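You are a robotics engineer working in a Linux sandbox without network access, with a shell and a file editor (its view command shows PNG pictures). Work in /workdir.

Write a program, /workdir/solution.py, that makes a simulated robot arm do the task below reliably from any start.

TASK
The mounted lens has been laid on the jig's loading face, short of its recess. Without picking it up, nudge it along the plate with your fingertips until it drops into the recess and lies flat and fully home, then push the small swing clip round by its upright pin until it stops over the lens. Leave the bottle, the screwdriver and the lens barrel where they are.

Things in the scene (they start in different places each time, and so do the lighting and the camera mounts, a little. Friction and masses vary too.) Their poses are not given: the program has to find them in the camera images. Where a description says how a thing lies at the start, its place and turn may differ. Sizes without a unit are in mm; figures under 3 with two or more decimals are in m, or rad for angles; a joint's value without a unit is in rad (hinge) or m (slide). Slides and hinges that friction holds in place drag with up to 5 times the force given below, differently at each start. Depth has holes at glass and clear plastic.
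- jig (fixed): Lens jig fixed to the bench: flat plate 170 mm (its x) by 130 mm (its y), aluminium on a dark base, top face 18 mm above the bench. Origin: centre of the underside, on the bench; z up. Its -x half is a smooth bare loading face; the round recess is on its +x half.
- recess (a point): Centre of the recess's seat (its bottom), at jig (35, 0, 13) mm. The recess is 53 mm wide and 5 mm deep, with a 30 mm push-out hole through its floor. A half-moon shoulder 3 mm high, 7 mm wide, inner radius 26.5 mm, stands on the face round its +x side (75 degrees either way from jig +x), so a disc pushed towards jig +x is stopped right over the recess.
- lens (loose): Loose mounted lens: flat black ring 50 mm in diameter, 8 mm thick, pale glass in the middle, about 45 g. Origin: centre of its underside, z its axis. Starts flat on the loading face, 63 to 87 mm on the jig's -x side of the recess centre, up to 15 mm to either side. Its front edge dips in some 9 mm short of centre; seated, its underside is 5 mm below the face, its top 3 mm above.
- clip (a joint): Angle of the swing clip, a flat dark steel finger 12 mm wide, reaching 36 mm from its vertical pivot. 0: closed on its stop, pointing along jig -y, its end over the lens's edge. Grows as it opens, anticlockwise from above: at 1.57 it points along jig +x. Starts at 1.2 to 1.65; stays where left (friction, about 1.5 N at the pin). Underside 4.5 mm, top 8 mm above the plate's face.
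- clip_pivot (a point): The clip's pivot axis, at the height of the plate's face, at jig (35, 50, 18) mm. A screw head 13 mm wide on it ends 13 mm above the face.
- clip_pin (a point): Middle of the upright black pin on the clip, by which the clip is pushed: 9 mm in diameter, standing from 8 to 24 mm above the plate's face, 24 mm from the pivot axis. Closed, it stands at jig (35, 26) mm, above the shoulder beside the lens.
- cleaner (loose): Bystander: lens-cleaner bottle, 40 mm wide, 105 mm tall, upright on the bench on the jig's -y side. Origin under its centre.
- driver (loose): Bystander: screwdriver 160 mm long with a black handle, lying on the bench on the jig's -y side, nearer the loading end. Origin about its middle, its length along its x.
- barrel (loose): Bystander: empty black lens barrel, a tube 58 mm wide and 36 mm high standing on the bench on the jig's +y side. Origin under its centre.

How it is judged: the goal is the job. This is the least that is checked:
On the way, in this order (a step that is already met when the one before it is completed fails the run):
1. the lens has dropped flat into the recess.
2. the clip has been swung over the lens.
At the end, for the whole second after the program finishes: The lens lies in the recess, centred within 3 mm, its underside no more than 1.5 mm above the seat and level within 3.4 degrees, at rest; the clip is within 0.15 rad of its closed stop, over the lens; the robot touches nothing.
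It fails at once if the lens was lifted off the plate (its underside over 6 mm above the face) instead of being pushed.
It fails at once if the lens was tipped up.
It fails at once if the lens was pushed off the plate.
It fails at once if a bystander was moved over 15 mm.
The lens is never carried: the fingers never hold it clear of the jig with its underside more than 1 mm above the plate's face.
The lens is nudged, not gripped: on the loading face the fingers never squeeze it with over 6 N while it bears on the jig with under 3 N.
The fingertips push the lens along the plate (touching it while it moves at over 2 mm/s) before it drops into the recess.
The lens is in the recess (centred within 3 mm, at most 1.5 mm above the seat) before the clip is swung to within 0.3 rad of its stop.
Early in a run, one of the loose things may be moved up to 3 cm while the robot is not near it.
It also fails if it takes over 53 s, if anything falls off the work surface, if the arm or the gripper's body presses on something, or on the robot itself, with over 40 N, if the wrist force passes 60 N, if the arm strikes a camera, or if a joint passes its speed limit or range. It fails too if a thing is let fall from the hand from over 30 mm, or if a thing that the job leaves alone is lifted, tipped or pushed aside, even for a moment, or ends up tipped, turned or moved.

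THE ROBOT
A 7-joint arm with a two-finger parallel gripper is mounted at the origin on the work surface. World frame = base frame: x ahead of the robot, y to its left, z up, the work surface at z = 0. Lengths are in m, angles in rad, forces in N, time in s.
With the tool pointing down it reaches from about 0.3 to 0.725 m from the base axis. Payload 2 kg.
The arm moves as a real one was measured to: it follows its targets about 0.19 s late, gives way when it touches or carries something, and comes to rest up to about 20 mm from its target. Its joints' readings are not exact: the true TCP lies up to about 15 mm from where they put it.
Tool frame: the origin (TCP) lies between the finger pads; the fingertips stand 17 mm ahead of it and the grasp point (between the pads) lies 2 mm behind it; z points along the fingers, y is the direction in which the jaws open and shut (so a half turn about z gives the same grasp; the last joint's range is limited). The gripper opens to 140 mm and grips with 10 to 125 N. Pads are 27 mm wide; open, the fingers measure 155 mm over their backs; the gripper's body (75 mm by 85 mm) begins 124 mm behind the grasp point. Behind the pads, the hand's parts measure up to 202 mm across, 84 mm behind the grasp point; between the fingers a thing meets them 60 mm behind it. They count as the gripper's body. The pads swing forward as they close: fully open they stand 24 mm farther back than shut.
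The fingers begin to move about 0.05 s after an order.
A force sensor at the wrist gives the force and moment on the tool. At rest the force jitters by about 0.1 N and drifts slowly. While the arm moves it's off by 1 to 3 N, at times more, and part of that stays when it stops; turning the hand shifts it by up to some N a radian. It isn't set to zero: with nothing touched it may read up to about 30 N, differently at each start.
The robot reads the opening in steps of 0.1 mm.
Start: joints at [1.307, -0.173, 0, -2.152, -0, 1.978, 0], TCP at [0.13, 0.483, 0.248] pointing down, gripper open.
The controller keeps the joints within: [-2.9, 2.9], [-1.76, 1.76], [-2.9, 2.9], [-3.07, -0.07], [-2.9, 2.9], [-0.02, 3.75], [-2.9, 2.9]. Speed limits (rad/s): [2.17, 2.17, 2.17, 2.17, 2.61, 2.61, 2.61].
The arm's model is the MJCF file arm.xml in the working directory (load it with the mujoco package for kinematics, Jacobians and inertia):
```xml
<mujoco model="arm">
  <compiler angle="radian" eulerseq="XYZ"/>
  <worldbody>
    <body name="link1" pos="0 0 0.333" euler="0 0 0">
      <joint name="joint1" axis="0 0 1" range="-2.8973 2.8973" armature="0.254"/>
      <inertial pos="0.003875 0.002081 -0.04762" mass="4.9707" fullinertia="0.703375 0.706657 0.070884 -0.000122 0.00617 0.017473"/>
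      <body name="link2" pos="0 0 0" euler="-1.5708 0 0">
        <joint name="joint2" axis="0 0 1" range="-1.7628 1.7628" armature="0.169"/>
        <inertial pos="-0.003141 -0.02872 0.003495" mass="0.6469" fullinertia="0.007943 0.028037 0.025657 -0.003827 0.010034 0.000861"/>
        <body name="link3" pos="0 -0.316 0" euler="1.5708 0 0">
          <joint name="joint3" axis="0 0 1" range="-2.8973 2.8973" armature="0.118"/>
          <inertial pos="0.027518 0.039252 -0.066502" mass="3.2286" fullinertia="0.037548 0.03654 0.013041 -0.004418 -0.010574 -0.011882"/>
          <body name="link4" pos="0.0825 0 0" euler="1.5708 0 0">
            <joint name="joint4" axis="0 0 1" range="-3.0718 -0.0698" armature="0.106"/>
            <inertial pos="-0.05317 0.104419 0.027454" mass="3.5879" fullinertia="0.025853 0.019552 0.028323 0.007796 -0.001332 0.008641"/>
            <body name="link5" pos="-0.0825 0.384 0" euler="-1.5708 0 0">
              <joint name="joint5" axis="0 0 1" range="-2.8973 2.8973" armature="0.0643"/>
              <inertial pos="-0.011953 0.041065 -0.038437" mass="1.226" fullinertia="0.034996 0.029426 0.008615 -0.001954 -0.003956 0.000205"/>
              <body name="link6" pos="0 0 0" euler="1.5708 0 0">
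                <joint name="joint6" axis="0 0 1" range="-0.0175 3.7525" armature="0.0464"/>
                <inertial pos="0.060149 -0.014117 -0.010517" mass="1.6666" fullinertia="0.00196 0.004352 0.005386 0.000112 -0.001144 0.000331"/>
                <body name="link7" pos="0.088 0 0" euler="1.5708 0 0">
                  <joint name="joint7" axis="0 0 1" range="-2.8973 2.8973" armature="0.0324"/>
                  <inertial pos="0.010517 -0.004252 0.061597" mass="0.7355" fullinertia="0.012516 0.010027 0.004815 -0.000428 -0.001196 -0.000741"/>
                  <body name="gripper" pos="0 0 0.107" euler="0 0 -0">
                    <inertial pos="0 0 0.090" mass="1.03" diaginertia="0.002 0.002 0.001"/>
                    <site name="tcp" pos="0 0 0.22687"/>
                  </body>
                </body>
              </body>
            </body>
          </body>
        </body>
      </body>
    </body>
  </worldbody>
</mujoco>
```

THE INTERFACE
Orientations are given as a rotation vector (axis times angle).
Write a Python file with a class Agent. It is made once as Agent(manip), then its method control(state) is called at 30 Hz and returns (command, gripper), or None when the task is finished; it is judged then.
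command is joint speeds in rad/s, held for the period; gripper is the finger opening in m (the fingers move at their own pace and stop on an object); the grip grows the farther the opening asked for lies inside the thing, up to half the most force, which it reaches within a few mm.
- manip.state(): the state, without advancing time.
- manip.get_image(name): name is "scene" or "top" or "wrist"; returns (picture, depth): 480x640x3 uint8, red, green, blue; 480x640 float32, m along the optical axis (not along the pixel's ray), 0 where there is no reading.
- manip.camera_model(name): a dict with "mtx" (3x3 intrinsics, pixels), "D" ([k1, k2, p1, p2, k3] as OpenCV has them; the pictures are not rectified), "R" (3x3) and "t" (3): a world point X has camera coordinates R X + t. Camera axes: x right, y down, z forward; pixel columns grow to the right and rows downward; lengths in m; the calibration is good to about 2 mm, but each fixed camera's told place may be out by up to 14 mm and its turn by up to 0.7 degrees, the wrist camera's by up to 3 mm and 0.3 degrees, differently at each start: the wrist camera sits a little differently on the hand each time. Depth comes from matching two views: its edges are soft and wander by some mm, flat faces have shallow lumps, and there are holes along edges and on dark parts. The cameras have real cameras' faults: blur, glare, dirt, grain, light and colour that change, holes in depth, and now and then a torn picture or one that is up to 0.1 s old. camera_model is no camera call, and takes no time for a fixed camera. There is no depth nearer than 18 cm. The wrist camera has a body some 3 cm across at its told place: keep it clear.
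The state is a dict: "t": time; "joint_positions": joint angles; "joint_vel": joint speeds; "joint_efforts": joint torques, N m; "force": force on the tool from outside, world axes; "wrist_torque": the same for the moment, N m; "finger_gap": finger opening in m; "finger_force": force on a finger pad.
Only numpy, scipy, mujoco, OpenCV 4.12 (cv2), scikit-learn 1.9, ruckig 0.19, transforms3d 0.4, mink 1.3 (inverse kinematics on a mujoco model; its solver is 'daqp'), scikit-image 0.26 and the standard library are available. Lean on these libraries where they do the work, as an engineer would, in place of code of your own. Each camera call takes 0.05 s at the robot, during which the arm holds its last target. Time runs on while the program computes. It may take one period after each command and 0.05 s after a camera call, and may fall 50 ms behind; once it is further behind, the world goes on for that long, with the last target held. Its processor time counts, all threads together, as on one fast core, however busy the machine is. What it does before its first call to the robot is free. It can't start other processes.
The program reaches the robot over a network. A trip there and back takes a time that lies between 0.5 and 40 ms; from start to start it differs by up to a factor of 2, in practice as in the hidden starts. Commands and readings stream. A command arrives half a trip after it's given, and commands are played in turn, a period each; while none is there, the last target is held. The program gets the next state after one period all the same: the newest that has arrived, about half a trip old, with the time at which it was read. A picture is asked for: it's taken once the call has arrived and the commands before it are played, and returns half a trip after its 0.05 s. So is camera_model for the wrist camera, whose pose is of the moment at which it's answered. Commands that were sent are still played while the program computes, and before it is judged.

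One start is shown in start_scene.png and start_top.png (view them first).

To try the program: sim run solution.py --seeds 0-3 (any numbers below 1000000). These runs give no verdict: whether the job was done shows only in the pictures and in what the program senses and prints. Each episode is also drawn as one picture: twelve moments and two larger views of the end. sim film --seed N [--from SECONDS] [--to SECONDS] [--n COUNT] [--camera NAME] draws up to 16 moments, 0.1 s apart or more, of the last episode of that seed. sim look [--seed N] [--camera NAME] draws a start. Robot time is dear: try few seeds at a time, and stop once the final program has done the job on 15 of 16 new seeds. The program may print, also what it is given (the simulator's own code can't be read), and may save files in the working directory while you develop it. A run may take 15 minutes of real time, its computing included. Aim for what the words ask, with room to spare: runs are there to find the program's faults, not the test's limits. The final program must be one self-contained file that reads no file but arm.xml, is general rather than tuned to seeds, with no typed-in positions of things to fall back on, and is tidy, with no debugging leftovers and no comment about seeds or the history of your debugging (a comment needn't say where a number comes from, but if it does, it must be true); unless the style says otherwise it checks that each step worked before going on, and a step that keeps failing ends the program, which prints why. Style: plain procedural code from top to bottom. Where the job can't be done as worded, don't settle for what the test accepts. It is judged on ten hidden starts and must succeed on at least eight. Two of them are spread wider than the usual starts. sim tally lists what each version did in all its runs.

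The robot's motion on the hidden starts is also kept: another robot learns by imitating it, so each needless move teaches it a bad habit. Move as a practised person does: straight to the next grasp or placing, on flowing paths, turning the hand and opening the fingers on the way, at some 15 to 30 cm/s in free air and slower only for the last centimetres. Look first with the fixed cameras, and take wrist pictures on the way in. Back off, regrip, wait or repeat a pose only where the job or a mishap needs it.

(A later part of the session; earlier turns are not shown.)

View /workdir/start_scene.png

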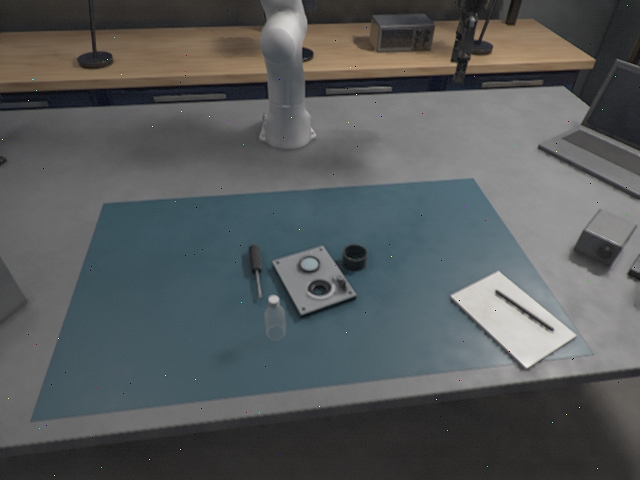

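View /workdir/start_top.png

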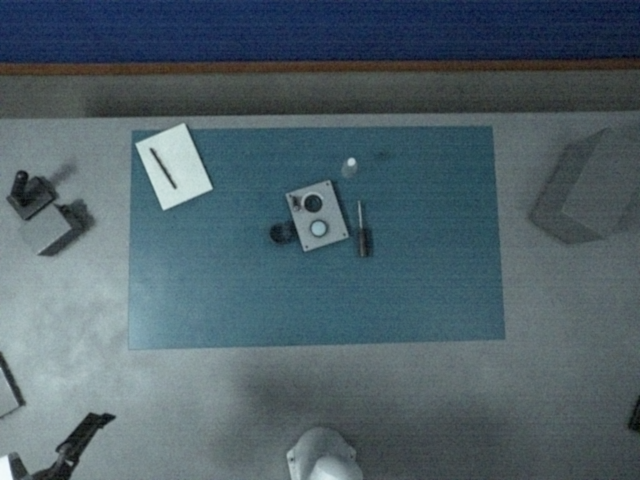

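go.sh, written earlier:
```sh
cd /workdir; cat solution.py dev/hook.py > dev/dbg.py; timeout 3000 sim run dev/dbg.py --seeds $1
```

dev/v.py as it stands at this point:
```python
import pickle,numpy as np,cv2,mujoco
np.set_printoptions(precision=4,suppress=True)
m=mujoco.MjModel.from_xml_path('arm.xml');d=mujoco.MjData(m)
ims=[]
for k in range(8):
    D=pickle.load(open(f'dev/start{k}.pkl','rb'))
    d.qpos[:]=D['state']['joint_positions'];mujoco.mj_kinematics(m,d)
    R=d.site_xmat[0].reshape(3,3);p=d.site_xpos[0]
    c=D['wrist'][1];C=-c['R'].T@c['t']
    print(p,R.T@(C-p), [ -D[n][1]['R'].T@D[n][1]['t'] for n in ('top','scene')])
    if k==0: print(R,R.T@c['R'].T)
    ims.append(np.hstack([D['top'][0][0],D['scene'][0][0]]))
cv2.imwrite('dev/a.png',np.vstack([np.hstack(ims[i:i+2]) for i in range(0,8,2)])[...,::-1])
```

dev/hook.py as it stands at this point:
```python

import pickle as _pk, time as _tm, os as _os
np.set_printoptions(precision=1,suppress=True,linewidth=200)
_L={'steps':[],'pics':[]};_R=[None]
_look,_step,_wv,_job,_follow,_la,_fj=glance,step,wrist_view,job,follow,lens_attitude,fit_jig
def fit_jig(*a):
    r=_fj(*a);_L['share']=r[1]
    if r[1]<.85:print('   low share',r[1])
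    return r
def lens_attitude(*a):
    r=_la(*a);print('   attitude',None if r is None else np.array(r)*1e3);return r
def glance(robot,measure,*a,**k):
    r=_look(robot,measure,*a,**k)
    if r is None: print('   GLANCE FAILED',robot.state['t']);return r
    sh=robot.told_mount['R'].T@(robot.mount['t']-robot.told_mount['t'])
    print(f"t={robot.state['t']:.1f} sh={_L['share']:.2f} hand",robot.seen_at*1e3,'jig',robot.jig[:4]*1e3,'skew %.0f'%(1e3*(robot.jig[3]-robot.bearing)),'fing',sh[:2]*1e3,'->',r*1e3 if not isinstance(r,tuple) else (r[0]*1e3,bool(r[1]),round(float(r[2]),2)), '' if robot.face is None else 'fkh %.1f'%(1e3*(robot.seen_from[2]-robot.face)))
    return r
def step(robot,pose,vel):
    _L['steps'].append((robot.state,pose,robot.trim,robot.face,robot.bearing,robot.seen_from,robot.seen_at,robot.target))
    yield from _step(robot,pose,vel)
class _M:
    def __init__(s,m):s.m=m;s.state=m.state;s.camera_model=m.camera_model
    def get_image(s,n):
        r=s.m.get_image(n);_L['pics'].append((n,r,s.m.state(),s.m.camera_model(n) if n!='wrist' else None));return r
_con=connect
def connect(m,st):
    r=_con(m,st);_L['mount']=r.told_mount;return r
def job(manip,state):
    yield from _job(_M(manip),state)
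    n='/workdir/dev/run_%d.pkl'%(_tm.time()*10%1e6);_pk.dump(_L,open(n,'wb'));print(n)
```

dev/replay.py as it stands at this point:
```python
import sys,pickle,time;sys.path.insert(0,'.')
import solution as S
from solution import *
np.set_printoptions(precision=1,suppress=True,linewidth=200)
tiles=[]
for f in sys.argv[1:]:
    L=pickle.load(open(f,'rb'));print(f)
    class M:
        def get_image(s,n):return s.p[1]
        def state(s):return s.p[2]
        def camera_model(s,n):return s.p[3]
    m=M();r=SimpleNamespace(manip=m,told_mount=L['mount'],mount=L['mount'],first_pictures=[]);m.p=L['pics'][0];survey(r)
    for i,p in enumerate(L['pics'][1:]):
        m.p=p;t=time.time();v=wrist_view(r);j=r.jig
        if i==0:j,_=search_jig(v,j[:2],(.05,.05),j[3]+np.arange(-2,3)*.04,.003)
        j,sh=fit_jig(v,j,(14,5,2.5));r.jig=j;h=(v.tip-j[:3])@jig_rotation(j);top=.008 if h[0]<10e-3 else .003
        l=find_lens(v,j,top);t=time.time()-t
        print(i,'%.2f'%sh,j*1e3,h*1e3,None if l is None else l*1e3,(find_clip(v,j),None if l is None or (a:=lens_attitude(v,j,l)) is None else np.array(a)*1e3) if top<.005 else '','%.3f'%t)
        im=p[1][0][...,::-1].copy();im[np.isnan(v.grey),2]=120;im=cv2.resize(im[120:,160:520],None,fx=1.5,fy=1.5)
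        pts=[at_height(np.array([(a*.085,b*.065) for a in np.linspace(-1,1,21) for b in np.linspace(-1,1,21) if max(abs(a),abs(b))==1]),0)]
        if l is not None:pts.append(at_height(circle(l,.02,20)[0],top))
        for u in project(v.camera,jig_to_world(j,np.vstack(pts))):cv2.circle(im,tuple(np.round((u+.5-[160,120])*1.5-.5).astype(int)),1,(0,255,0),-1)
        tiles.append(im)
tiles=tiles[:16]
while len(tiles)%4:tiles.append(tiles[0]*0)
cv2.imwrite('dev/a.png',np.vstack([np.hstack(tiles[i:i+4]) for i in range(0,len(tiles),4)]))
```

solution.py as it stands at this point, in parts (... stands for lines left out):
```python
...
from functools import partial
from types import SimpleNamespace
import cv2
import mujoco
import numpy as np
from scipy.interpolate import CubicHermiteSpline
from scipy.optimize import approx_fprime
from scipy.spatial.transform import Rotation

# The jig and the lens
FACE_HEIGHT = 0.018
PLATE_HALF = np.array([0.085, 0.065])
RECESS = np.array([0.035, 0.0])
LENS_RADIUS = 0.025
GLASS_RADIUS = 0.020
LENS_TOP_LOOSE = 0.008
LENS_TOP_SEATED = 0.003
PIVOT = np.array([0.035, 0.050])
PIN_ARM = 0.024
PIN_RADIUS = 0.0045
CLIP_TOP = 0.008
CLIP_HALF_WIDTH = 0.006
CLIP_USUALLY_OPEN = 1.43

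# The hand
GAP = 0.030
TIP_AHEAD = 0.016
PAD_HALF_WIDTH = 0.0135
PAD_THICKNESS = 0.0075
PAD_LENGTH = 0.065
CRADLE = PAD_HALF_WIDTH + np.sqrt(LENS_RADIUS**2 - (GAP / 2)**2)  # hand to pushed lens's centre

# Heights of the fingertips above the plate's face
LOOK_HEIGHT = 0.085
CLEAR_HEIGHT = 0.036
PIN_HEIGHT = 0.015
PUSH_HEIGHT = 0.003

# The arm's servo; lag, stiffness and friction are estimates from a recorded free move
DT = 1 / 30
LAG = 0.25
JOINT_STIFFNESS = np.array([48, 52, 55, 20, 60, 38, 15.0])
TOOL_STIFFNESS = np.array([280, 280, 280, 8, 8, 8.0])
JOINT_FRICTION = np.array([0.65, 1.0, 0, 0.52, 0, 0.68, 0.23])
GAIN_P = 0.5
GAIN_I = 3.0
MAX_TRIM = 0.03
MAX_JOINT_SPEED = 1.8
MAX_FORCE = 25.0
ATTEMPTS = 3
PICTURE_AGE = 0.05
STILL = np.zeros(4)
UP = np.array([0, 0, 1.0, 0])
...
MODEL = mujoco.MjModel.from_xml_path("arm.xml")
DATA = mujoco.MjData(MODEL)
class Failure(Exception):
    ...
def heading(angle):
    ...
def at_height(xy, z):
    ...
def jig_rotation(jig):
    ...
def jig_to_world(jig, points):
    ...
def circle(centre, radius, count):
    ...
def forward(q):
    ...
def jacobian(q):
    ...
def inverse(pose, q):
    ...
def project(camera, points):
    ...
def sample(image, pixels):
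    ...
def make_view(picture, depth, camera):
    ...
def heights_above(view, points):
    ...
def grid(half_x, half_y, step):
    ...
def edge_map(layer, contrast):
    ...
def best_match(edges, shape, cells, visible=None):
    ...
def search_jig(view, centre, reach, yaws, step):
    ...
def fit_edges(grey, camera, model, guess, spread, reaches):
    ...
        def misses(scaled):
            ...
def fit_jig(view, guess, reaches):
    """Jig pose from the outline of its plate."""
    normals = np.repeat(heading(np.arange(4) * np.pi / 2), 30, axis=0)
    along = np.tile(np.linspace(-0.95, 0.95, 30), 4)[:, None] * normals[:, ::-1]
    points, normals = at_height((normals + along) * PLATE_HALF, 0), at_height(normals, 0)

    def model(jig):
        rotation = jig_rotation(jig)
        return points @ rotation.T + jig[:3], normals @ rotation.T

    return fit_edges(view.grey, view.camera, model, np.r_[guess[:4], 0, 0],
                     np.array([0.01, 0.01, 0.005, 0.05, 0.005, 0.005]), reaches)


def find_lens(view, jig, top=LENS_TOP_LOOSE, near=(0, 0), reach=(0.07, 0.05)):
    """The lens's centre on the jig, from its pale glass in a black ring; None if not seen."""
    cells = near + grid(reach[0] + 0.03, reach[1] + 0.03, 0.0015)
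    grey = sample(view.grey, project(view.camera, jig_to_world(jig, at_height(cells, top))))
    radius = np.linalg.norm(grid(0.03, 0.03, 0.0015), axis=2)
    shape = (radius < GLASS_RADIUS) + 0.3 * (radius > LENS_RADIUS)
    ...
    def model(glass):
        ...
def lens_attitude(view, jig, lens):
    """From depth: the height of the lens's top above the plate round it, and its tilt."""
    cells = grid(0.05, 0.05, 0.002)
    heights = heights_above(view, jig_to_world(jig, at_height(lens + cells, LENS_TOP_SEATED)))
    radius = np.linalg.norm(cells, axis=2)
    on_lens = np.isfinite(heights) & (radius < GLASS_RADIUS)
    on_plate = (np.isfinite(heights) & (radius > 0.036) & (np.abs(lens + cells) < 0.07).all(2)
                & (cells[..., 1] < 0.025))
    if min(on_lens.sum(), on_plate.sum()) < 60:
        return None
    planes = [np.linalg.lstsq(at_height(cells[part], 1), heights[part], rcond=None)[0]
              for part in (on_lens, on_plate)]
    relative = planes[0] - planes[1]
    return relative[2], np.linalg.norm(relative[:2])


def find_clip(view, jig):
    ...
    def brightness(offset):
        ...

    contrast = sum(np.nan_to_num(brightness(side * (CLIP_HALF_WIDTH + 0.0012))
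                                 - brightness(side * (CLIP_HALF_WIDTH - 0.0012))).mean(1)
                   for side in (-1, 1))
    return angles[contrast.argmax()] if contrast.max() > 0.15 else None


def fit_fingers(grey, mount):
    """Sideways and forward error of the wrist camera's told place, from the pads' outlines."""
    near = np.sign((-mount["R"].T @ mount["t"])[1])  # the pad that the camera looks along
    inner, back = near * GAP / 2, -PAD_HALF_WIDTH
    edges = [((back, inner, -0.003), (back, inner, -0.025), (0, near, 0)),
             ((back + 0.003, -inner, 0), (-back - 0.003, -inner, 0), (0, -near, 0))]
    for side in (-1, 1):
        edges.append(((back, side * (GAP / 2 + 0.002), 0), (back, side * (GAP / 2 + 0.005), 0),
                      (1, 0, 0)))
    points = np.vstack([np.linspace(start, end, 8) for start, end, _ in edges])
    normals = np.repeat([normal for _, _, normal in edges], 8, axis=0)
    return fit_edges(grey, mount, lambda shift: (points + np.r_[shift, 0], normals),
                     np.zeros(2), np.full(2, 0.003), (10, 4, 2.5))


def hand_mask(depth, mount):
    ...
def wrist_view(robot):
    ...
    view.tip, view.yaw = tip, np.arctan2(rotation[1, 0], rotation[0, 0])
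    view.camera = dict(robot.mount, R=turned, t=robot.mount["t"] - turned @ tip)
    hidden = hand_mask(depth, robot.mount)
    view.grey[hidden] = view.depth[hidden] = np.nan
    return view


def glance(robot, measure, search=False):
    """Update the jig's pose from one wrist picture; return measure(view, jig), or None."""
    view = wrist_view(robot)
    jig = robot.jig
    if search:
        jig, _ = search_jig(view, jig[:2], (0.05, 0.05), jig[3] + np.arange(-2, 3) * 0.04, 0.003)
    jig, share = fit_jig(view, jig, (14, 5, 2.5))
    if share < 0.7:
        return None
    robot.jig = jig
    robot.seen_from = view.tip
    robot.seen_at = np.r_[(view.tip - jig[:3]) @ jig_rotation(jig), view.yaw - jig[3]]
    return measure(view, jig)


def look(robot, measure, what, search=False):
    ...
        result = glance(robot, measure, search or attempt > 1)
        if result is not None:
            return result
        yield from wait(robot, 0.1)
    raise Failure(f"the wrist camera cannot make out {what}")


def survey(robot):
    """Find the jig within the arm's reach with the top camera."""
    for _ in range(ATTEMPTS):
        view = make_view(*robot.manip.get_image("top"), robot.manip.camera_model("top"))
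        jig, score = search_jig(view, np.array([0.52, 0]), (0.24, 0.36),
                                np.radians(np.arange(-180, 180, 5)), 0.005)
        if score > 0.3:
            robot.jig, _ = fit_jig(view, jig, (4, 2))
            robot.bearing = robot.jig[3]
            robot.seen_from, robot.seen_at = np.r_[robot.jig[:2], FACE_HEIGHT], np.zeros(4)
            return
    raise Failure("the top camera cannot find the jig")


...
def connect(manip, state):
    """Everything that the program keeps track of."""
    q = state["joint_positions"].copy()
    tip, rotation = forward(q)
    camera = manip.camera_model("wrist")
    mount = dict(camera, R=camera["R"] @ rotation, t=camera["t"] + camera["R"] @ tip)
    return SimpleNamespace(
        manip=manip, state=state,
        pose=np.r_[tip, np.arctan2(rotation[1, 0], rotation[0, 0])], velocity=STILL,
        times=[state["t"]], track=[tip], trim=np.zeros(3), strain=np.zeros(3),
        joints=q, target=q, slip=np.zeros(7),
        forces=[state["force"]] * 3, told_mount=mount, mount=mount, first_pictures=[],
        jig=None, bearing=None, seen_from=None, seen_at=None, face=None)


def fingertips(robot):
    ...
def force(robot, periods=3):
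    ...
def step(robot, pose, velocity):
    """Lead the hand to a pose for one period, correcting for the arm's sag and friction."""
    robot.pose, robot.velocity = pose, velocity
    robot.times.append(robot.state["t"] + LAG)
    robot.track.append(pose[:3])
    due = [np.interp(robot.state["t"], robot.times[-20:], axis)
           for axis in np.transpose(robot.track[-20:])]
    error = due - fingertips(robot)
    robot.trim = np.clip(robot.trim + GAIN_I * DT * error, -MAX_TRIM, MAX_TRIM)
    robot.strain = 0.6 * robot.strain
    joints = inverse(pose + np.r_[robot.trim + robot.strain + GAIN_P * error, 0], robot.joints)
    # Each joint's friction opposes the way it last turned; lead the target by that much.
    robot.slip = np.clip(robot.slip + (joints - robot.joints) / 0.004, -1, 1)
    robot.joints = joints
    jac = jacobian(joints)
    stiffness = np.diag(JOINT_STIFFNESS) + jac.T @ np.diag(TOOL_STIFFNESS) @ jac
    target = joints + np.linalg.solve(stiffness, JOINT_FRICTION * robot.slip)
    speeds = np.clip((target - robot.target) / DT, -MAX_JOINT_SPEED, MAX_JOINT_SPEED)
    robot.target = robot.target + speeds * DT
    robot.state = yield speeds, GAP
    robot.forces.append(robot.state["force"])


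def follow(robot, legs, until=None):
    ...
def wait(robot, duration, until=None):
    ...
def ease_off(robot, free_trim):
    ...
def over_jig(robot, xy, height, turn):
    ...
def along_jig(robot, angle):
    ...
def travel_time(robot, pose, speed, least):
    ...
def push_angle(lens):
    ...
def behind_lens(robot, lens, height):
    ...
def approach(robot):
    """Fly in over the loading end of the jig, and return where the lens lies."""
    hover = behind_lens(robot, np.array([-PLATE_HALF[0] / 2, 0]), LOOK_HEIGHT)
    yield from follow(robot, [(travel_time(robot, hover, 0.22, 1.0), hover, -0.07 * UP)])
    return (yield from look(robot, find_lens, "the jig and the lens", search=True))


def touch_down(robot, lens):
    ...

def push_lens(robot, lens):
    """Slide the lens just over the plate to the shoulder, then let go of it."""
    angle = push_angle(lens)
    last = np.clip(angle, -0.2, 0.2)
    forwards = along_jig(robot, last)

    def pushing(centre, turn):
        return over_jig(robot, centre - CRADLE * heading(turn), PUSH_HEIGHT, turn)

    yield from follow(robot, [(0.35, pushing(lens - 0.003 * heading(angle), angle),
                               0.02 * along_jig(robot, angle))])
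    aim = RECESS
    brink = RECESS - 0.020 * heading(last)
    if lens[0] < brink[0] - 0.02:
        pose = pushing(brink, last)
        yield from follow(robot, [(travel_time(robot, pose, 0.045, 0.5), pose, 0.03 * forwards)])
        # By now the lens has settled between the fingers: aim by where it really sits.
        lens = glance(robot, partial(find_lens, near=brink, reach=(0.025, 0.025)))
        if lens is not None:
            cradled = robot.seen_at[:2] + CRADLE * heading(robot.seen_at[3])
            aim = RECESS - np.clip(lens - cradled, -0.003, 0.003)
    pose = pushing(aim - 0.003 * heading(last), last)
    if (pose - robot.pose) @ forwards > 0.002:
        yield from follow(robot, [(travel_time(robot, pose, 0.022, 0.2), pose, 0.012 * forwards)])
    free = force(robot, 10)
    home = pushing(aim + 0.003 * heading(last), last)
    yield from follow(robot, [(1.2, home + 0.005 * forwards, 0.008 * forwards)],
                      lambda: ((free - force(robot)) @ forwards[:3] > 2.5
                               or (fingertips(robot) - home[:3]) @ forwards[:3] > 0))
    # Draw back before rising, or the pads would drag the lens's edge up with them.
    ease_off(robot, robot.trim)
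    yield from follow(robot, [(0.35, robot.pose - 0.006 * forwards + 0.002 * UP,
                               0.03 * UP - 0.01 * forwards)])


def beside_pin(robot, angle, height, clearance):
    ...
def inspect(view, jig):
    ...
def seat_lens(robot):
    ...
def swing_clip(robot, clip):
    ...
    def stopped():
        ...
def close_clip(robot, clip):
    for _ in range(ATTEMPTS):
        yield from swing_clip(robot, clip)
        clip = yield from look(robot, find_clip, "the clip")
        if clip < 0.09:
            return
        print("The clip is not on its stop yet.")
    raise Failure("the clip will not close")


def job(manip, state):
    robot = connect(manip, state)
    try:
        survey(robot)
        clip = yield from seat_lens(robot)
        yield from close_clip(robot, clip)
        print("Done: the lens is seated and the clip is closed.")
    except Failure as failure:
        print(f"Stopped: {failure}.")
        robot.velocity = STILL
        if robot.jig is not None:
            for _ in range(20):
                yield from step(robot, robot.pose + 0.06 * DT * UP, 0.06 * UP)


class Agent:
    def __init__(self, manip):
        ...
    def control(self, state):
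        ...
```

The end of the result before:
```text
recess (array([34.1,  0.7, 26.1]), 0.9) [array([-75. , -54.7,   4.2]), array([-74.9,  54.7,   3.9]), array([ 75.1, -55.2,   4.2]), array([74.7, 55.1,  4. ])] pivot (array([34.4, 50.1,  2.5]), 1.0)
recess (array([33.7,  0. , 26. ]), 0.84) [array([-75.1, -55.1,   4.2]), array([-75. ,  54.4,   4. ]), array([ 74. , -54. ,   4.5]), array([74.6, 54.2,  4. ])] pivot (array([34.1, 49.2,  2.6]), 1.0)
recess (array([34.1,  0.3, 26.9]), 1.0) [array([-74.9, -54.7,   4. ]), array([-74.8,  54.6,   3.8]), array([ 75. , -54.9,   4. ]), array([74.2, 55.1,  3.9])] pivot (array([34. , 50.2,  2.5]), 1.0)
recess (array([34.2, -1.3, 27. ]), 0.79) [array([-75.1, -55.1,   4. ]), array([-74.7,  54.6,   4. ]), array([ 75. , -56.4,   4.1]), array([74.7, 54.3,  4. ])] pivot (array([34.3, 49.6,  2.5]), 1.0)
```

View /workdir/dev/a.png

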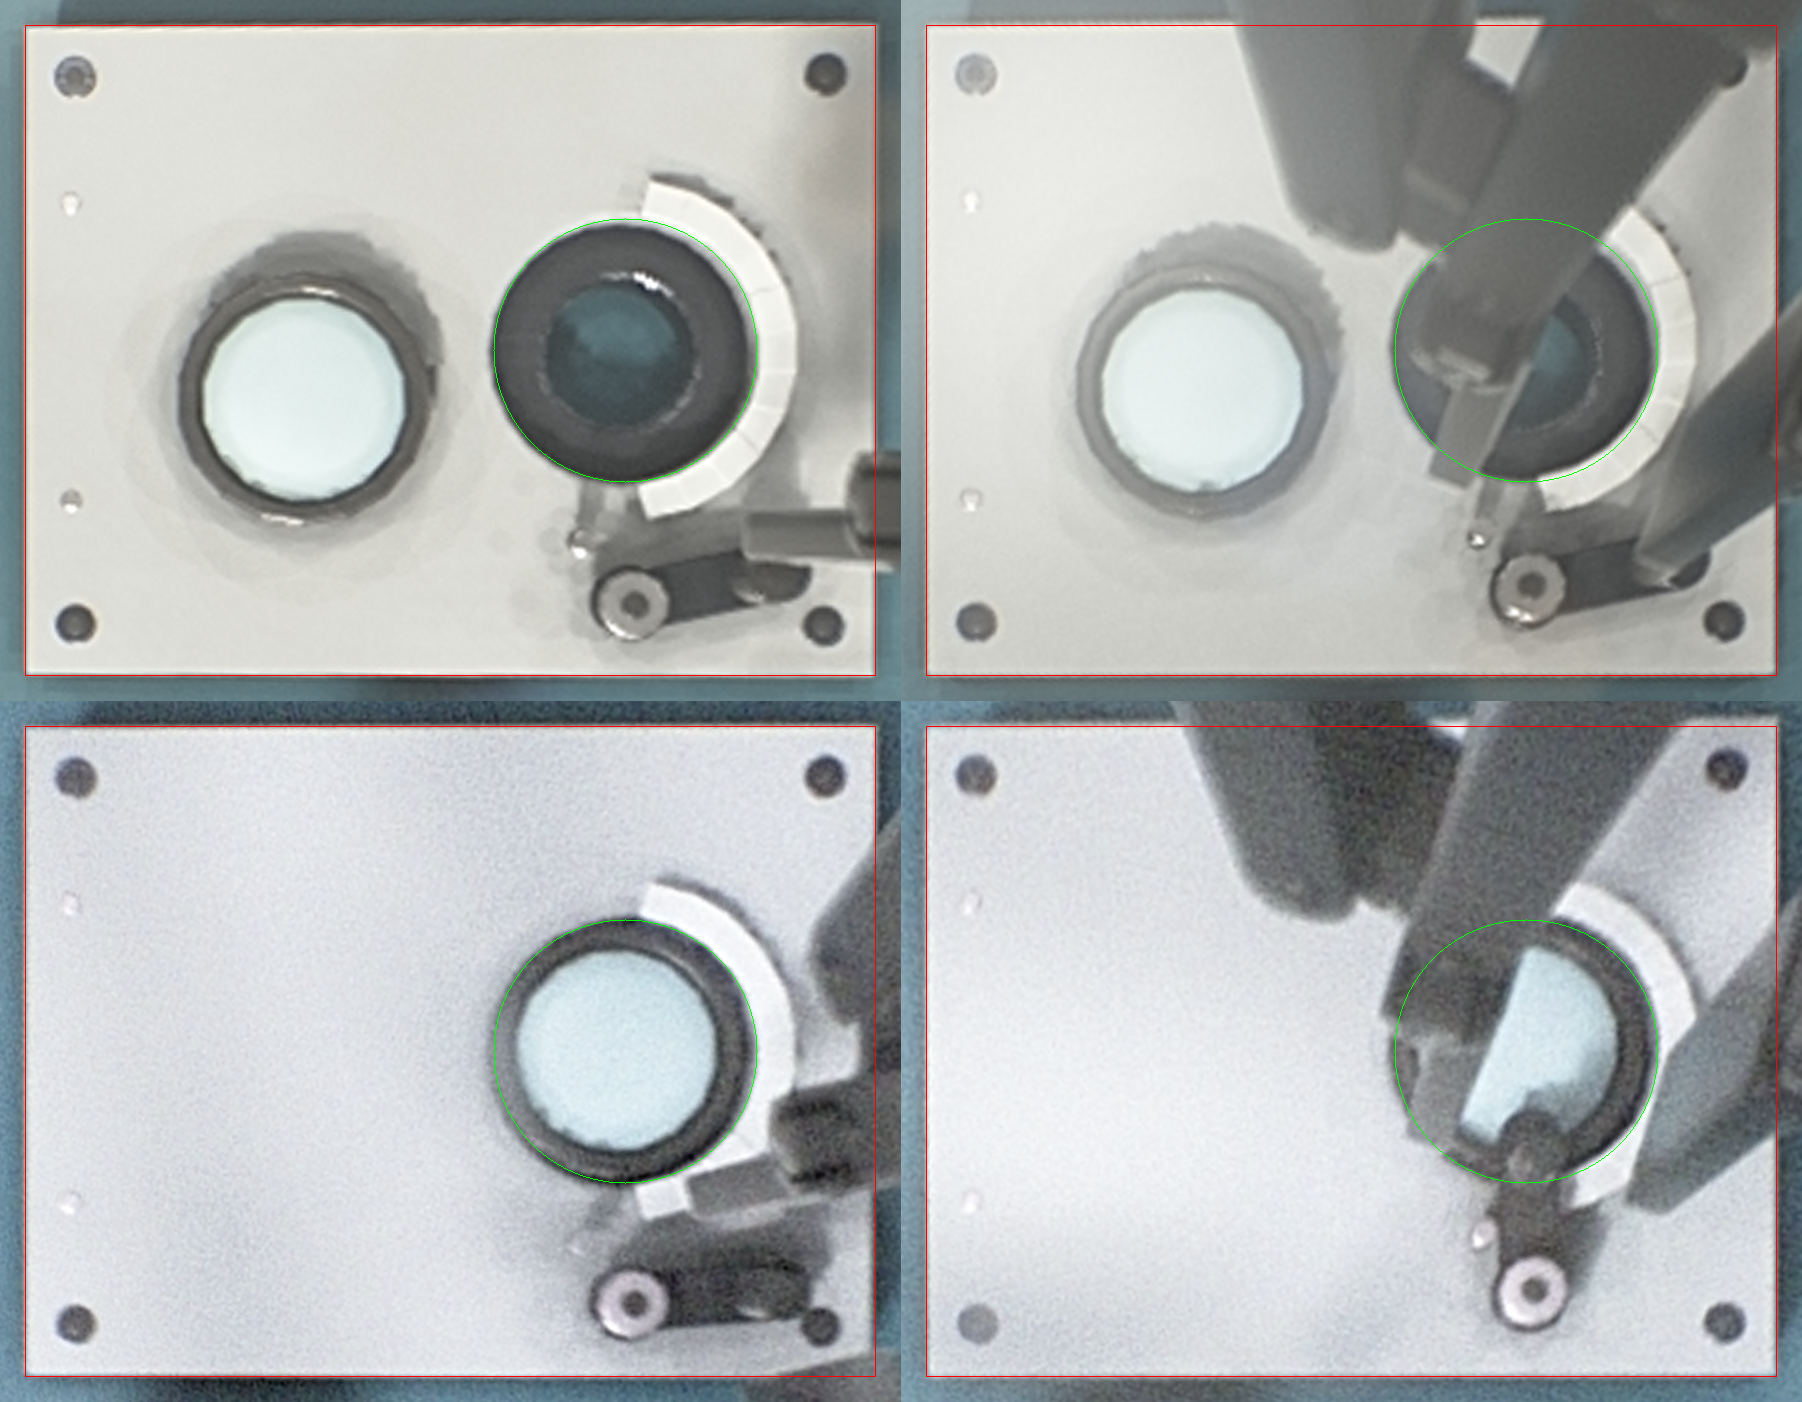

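```bash
cd /workdir; python - <<'E'
exec(open('dev/ed.py').read())
rep("0.05, 0.005, 0.005]), reaches","0.05, 0.015, 0.015]), reaches")
between("def fit_fingers","def glance",'''def pad_corners(gap, side):
    """A pad's corners about the fingertip point, indexed [front][outer][upper]."""
    tip = -PAD_RETREAT * (gap > GAP + 0.05)
    return np.array([[[(x, side * y, z) for z in (tip, tip - PAD_LENGTH)]
                      for y in (gap / 2, gap / 2 + PAD_THICKNESS)]
                     for x in (-PAD_HALF_WIDTH, PAD_HALF_WIDTH)])


def calibrate_mount(grey, mount):
    """The wrist camera's place on the hand, corrected by where it sees the open fingers' pads."""
    points, normals = [], []
    for side in (-1, 1):
        pad = pad_corners(OPEN, side)
        for start, end, part, inward in ((pad[0, 0, 0], pad[1, 0, 0], 0.9, (0, side, 0)),
                                         (pad[0, 0, 0], pad[0, 1, 0], 0.7, (1, 0, 0)),
                                         (pad[1, 0, 0], pad[1, 0, 1], 0.4, (-0.7, 0.7 * side, 0))):
            points.append(start + np.linspace(0.25 * part, part, 8)[:, None] * (end - start))
            normals.append(np.tile(inward, (8, 1)))
    points, normals = np.vstack(points), np.vstack(normals)
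    shift, share = fit_edges(grey, mount, lambda shift: (points + shift, normals),
                             np.zeros(3), np.full(3, 0.003), (10, 4, 2.5))
    print('   mount',shift*1e3,share)
    return dict(mount, t=mount["t"] + mount["R"] @ shift) if share > 0.6 else mount


def hand_mask(depth, mount, gap):
    """Pixels that the hand hides: whatever is too near to be the bench, and the two pads."""
    mask = cv2.morphologyEx((depth < 0.19).astype(np.uint8), cv2.MORPH_OPEN, np.ones((9, 9)))
    for side in (-1, 1):
        corners = project(mount, pad_corners(gap, side).reshape(-1, 3))
        cv2.fillConvexPoly(mask, cv2.convexHull(corners.astype(np.int32)), 1)
    return cv2.dilate(mask, np.ones((7, 7))) > 0


def wrist_view(robot):
    """Take a wrist picture, with the hand blanked out and the camera placed by the joints."""
    picture, depth = robot.manip.get_image("wrist")
    state = robot.manip.state()
    tip, rotation = forward(state["joint_positions"] - PICTURE_AGE * state["joint_vel"])
    turned = robot.mount["R"] @ rotation.T
    view = make_view(picture, depth, dict(robot.mount, R=turned, t=robot.mount["t"] - turned @ tip))
    view.tip, view.yaw = tip, np.arctan2(rotation[1, 0], rotation[0, 0])
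    hidden = hand_mask(depth, robot.mount, state["finger_gap"])
    view.grey[hidden] = view.depth[hidden] = np.nan
    return view


''')
rep("GAP = 0.030\n","OPEN = 0.140\nGAP = 0.030\n")
rep("PAD_LENGTH = 0.065\n","PAD_LENGTH = 0.065\nPAD_RETREAT = 0.023  # how much farther back the pads stand when fully open\n")
save()
E
cat > dev/t4.py <<'E'
import sys,pickle,time;sys.path.insert(0,'.')
from solution import *
np.set_printoptions(precision=1,suppress=True,linewidth=200);T=[]
for k in range(8):
    D=pickle.load(open(f'dev/start{k}.pkl','rb'));(im,dp),c=D['wrist'];tip,R=forward(D['state']['joint_positions'])
    mount=dict(c,R=c['R']@R,t=c['t']+c['R']@tip);m=calibrate_mount(make_view(im,dp,None).grey,mount)
    o=cv2.resize(im[...,::-1],None,fx=4,fy=4,interpolation=cv2.INTER_CUBIC)
    for s in(-1,1):
        for u in project(m,pad_corners(OPEN,s).reshape(-1,3)):cv2.circle(o,tuple(np.round((u+.5)*4-.5).astype(int)),2,(0,255,0),-1)
    T.append(np.hstack([o[1040:1500,640:1000],o[1040:1500,1880:2360]]))
cv2.imwrite('dev/a.png',np.vstack([np.hstack(T[i:i+2]) for i in range(0,8,2)]))
E
python dev/t4.py
```

View /workdir/dev/a.png

```text
   mount [ 1.  -2.7 -1.6] 0.6666666666666666
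   mount [ 1.1 -2.6 -0.3] 0.9375
   mount [-0.8 -1.9 -2. ] 0.9166666666666666
   mount [-1.4 -2.   1.4] 0.8333333333333334
   mount [ 0.1 -0.2 -2.2] 1.0
   mount [-0.8 -2.5 -3.6] 0.875
   mount [-3.1 -2.9 -0.2] 1.0
   mount [-0.7 -1.3 -1.6] 0.875
```

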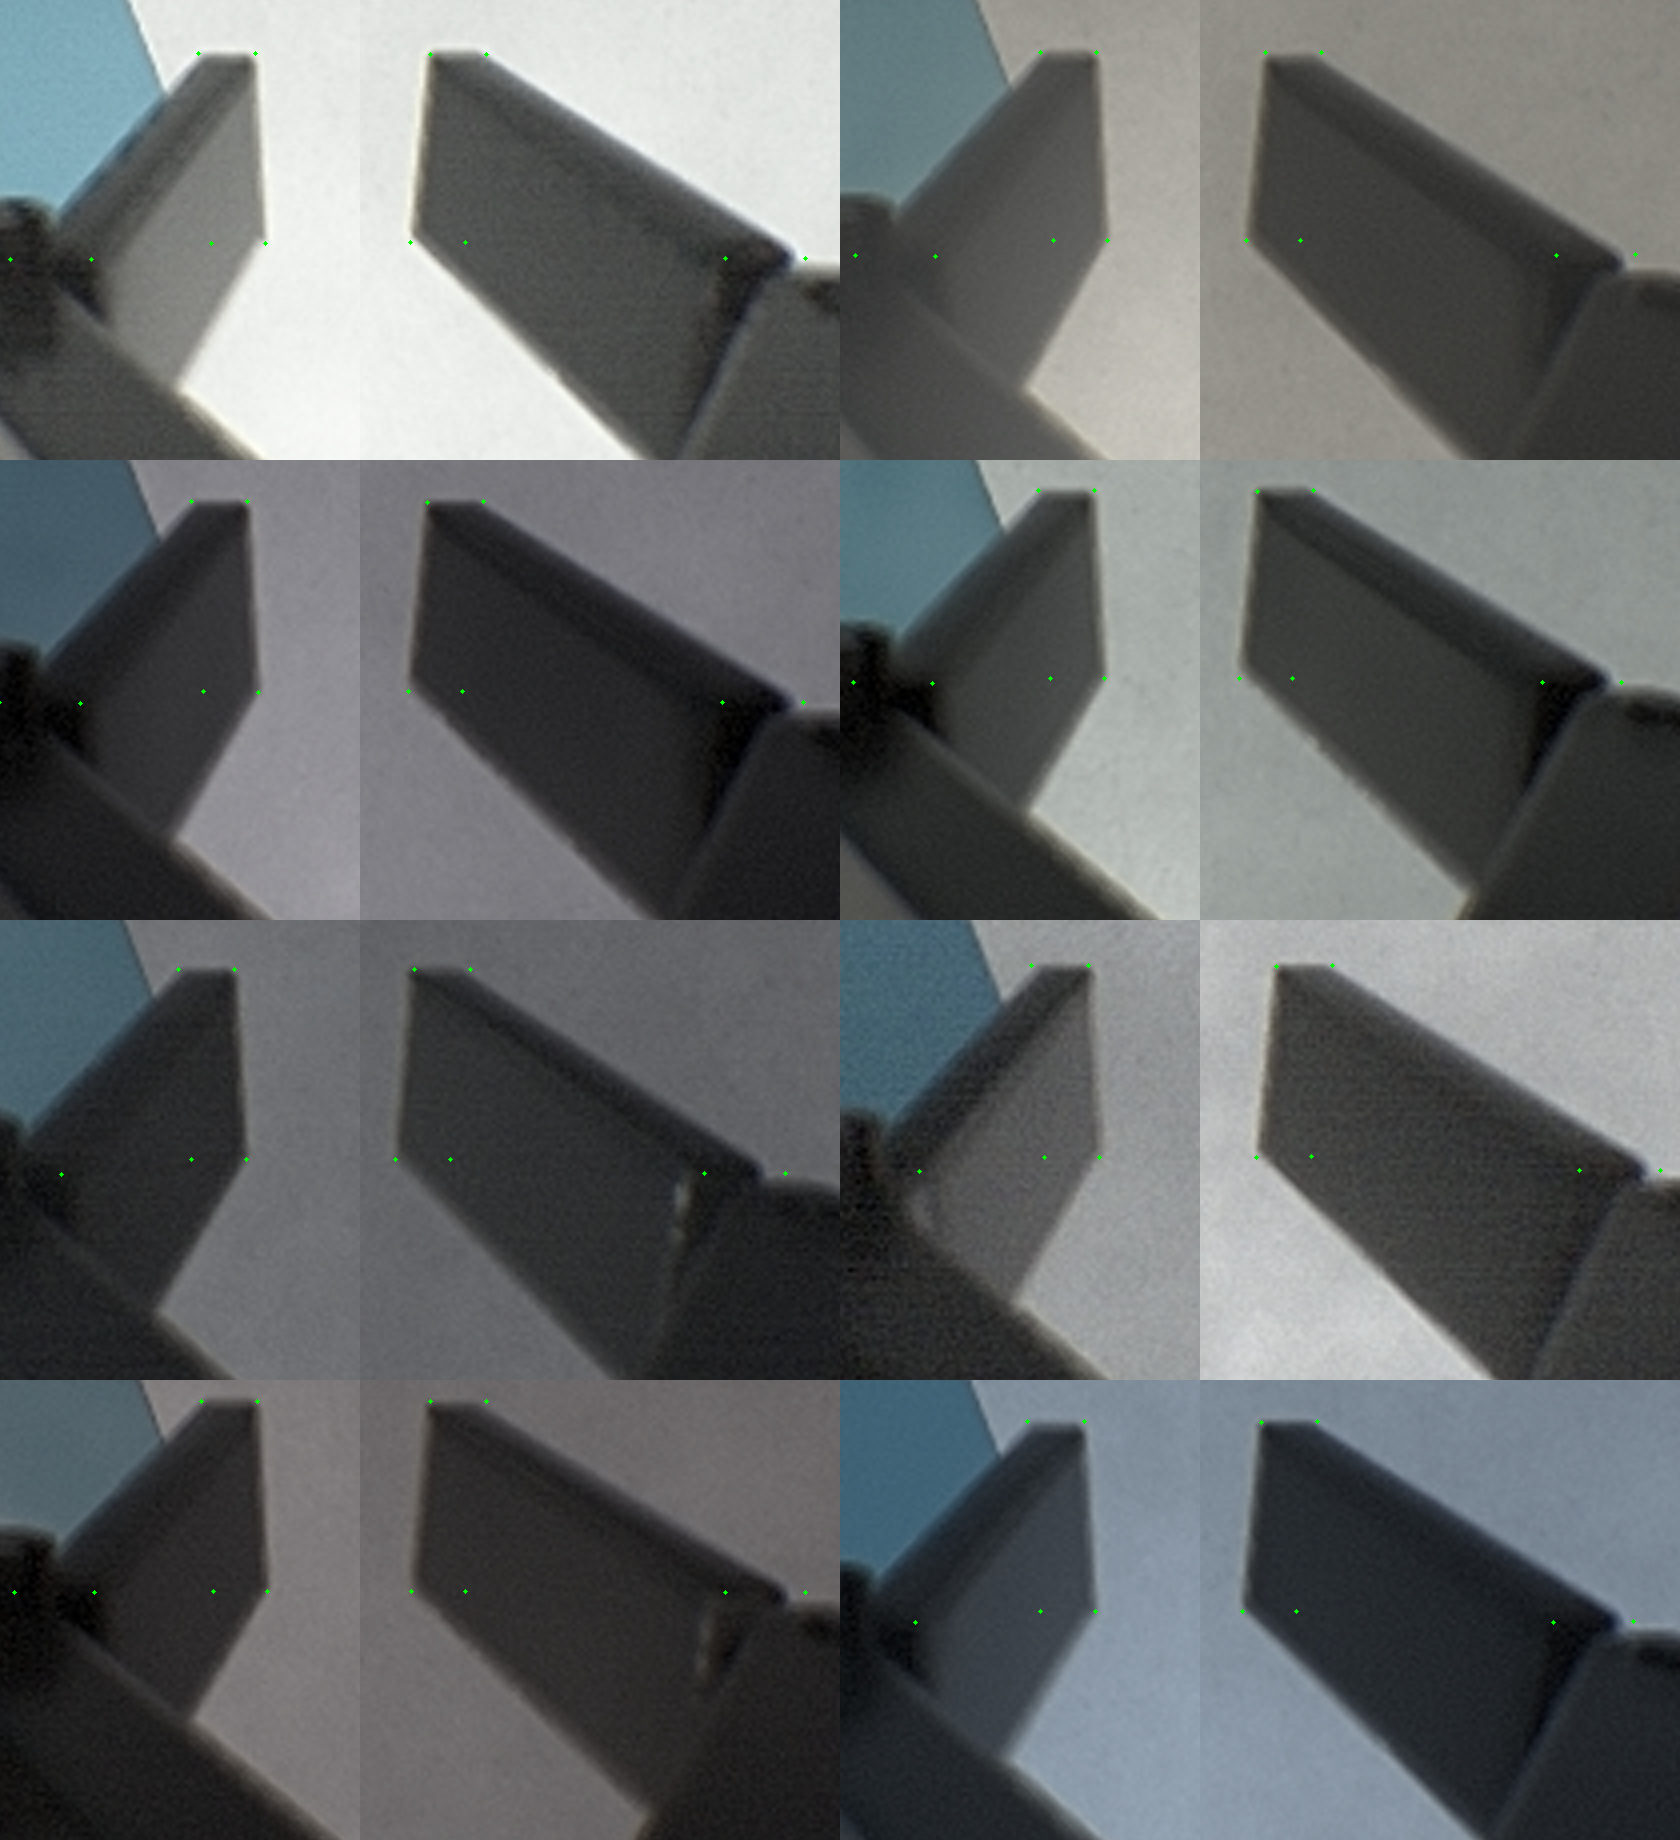

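```bash
cd /workdir; python - <<'E'
exec(open('dev/ed.py').read())
rep('''def calibrate_mount(grey, mount):
    """The wrist camera's place on the hand, corrected by where it sees the open fingers' pads."""
''','''def calibrate_mount(robot):
    """Correct the wrist camera's told place on the hand by where it sees the open pads."""
''')
between("    shift, share = fit_edges(grey, mount","def hand_mask",'''    mount = robot.mount
    for _ in range(ATTEMPTS):
        view = make_view(*robot.manip.get_image("wrist"), mount)
        shift, share = fit_edges(view.grey, mount, lambda shift: (points + shift, normals),
                                 np.zeros(3), np.full(3, 0.003), (10, 4, 2.5))
        if share > 0.6:
            robot.mount = dict(mount, t=mount["t"] + mount["R"] @ shift)
            return
    print("The pads are hard to see; going by the wrist camera's told place.")


''')
rep("PAD_HALF_WIDTH = 0.0135","PAD_HALF_WIDTH = 0.013")
rep("told_mount=mount, mount=mount, first_pictures=[],","gap=OPEN, mount=mount,")
rep("yield speeds, GAP","yield speeds, robot.gap")
rep("        survey(robot)\n","        calibrate_mount(robot)\n        survey(robot)\n")
rep('''    """Fly in over the loading end of the jig, and return where the lens lies."""''','''    """Fly in over the loading end, look between the open fingers, and return the lens's place."""''')
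rep('''    return (yield from look(robot, find_lens, "the jig and the lens", search=True))
''','''    lens = yield from look(robot, find_lens, "the jig and the lens", search=True)
    robot.gap = GAP
    return lens
''')
rep("LENS_TOP_LOOSE = 0.008\nLENS_TOP_SEATED = 0.003","GLASS_LOOSE = 0.007  # height of the glass above the face, before and after the drop\nGLASS_SEATED = 0.002")
s=s.replace("LENS_TOP_LOOSE","GLASS_LOOSE").replace("LENS_TOP_SEATED","GLASS_SEATED")
rep("PUSH_HEIGHT = 0.003\n","PUSH_HEIGHT = 0.003\nHOME_HEIGHT = 0.0015\n")
rep('''    def pushing(centre, turn):
        return over_jig(robot, centre - CRADLE * heading(turn), PUSH_HEIGHT, turn)''','''    def pushing(centre, turn, height=PUSH_HEIGHT):
        return over_jig(robot, centre - CRADLE * heading(turn), height, turn)''')
rep("pushing(aim - 0.003 * heading(last), last)","pushing(aim - 0.003 * heading(last), last, HOME_HEIGHT)")
rep("pushing(aim + 0.003 * heading(last), last)","pushing(aim + 0.002 * heading(last), last, HOME_HEIGHT)")
rep("if clip < 0.09","if clip < 0.06")
rep("np.array([0.01, 0.01, 0.005","np.array([0.01, 0.01, 0.005") 
save()
h=open('dev/hook.py').read()
h=h.replace("robot.told_mount['R'].T@(robot.mount['t']-robot.told_mount['t'])","_L['mount']['R'].T@(robot.mount['t']-_L['mount']['t'])").replace("r.told_mount","r.mount").replace("sh[:2]*1e3","sh*1e3")
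open('dev/hook.py','w').write(h)
h=open('dev/replay.py').read().replace("m.p=L['pics'][0];survey(r)","k=[p[0] for p in L['pics']].index('top');m.p=L['pics'][k-1];calibrate_mount(r);m.p=L['pics'][k];survey(r)").replace("[1:]):","[k+1:]):").replace(".008 if h[0]<10e-3 else .003",".007 if h[0]<10e-3 else .002");open('dev/replay.py','w').write(h)
E
bash dev/go.sh 4-7
```

```text
seed 4: ran (16.04 s, 0.14 s of it while the program computed)
  peaks (forces smoothed over 0.04 s; joint_speed as a share of its limit): {'wrist_N': 7.31, 'joint_speed': 0.39}
  printed:
    t=2.8 sh=1.00 hand [-108.4   13.8   89.4  -35.1] jig [ 517.7    0.7   27.8 -251. ] skew 63 fing [-1.8 -2.2  1.4] -> [-34.1 -16.1] 
    t=4.0 sh=0.98 hand [-72.9 -26.6  25.7 218.3] jig [ 515.4    0.8   22.2 -253.6] skew 60 fing [-1.8 -2.2  1.4] -> [-33.6 -16.9] 
    t=6.8 sh=1.00 hand [-25.2 -12.9   2.8 203.1] jig [ 515.7   -1.5   20.8 -253.3] skew 61 fing [-1.8 -2.2  1.4] -> [ 7.1 -7.1] fkh 2.6
       attitude [1.6 4.6]
    t=10.6 sh=1.00 hand [  59.4   44.    31.9 -253.6] jig [ 518.5   -7.8   20.1 -256.7] skew 57 fing [-1.8 -2.2  1.4] -> (array([35.6,  1.1]), True, 1.48) fkh 31.5
    t=14.7 sh=0.98 hand [   31.3    23.     48.3 -1282. ] jig [ 517.5   -6.2   20.4 -255.7] skew 58 fing [-1.8 -2.2  1.4] -> -89.9999999999998 fkh 47.6
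    Done: the lens is seated and the clip is closed.
    /workdir/dev/run_237309.pkl
seed 5: ran (16.42 s, 0.2 s of it while the program computed)
  peaks (forces smoothed over 0.04 s; joint_speed as a share of its limit): {'wrist_N': 10.07, 'joint_speed': 0.35}
  printed:
    t=2.5 sh=0.99 hand [-99.4  15.7  87.4 -23.4] jig [491.7 117.3  30.6  -9.3] skew 58 fing [-3.2 -2.9  0. ] -> [-50.1 -18.4] 
    t=3.6 sh=0.93 hand [-88.7 -27.4  23.  201.5] jig [488.9 118.1  27.8 -11.2] skew 56 fing [-3.2 -2.9  0. ] -> [-50.  -20.8] 
    t=7.1 sh=1.00 hand [-25.9 -13.    3.2 203.4] jig [491.2 115.   20.8 -12.8] skew 54 fing [-3.2 -2.9  0. ] -> [ 6.3 -7.2] fkh 2.8
       attitude [1.5 8.9]
    t=11.0 sh=1.00 hand [  59.3   44.1   32.5 -254.1] jig [495.4 110.2  19.4 -16.5] skew 51 fing [-3.2 -2.9  0. ] -> (array([35.8,  1.3]), True, 1.42) fkh 31.5
    t=15.1 sh=1.00 hand [   31.1    24.7    48.2 -1275.5] jig [494.2 111.3  20.5 -14.9] skew 52 fing [-3.2 -2.9  0. ] -> -89.9999999999998 fkh 47.8
    Done: the lens is seated and the clip is closed.
    /workdir/dev/run_237299.pkl
seed 6: ran (16.12 s, 0.17 s of it while the program computed)
  peaks (forces smoothed over 0.04 s; joint_speed as a share of its limit): {'wrist_N': 9.93, 'joint_speed': 0.37}
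  printed:
    t=3.0 sh=0.99 hand [-99.5  12.1  91.  -23. ] jig [579.6  21.4  24.9  94.9] skew 40 fing [-1.2 -2.5 -3.5] -> [-36.3   6.4] 
    t=4.2 sh=1.00 hand [-75.    8.6  24.2 -86.8] jig [579.   23.1  21.4  97. ] skew 42 fing [-1.2 -2.5 -3.5] -> [-35.8   6. ] 
    t=6.8 sh=1.00 hand [-26.3   4.8   3.3 -91.8] jig [579.8  21.   20.8  98.6] skew 44 fing [-1.2 -2.5 -3.5] -> [6.3 1.8] fkh 2.7
       attitude [1.5 4.1]
    t=10.6 sh=1.00 hand [  59.1   45.2   32.4 -258.2] jig [583.5  16.1  20.   94.2] skew 40 fing [-1.2 -2.5 -3.5] -> (array([35.9,  0.7]), True, 1.46) fkh 31.6
    t=14.8 sh=0.99 hand [   32.7    23.5    48.4 -1275. ] jig [582.2  16.4  20.9  94.3] skew 40 fing [-1.2 -2.5 -3.5] -> -69.99999999999979 fkh 47.9
    Done: the lens is seated and the clip is closed.
    /workdir/dev/run_237286.pkl
seed 7: ran (15.82 s, 0.13 s of it while the program computed)
  peaks (forces smoothed over 0.04 s; joint_speed as a share of its limit): {'wrist_N': 8.14, 'joint_speed': 0.42}
  printed:
    t=2.9 sh=1.00 hand [-95.5  11.7  87.9 -24.2] jig [475.6 -18.8  29.5 -80.3] skew 43 fing [-0.9 -1.4 -1.5] -> [-41.9  10.3] 
    t=3.9 sh=0.98 hand [ -82.5   12.3   27.1 -126.2] jig [476.2 -16.8  21.3 -82.2] skew 41 fing [-0.9 -1.4 -1.5] -> [-41.2  11. ] 
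    t=6.8 sh=1.00 hand [ -25.6    8.9    3.1 -151.9] jig [476.  -19.4  21.  -79. ] skew 44 fing [-0.9 -1.4 -1.5] -> [6.9 3.5] fkh 2.8
       attitude [1.6 5.9]
    t=10.6 sh=1.00 hand [  58.8   45.3   32.8 -261.5] jig [478.8 -25.2  19.8 -81.6] skew 41 fing [-0.9 -1.4 -1.5] -> (array([36. ,  0.6]), True, 1.28) fkh 32.2
    t=14.4 sh=0.98 hand [   31.7    24.3    48.6 -1275.1] jig [477.9 -24.1  20.8 -81.3] skew 42 fing [-0.9 -1.4 -1.5] -> -59.99999999999977 fkh 48.3
    Done: the lens is seated and the clip is closed.
    /workdir/dev/run_237300.pkl
seed 4 drawn, picture: /workdir/pics/film_18_4.png
seed 5 drawn, picture: /workdir/pics/film_18_5.png
seed 6 drawn, picture: /workdir/pics/film_18_6.png
seed 7 drawn, picture: /workdir/pics/film_18_7.png
4 run
```

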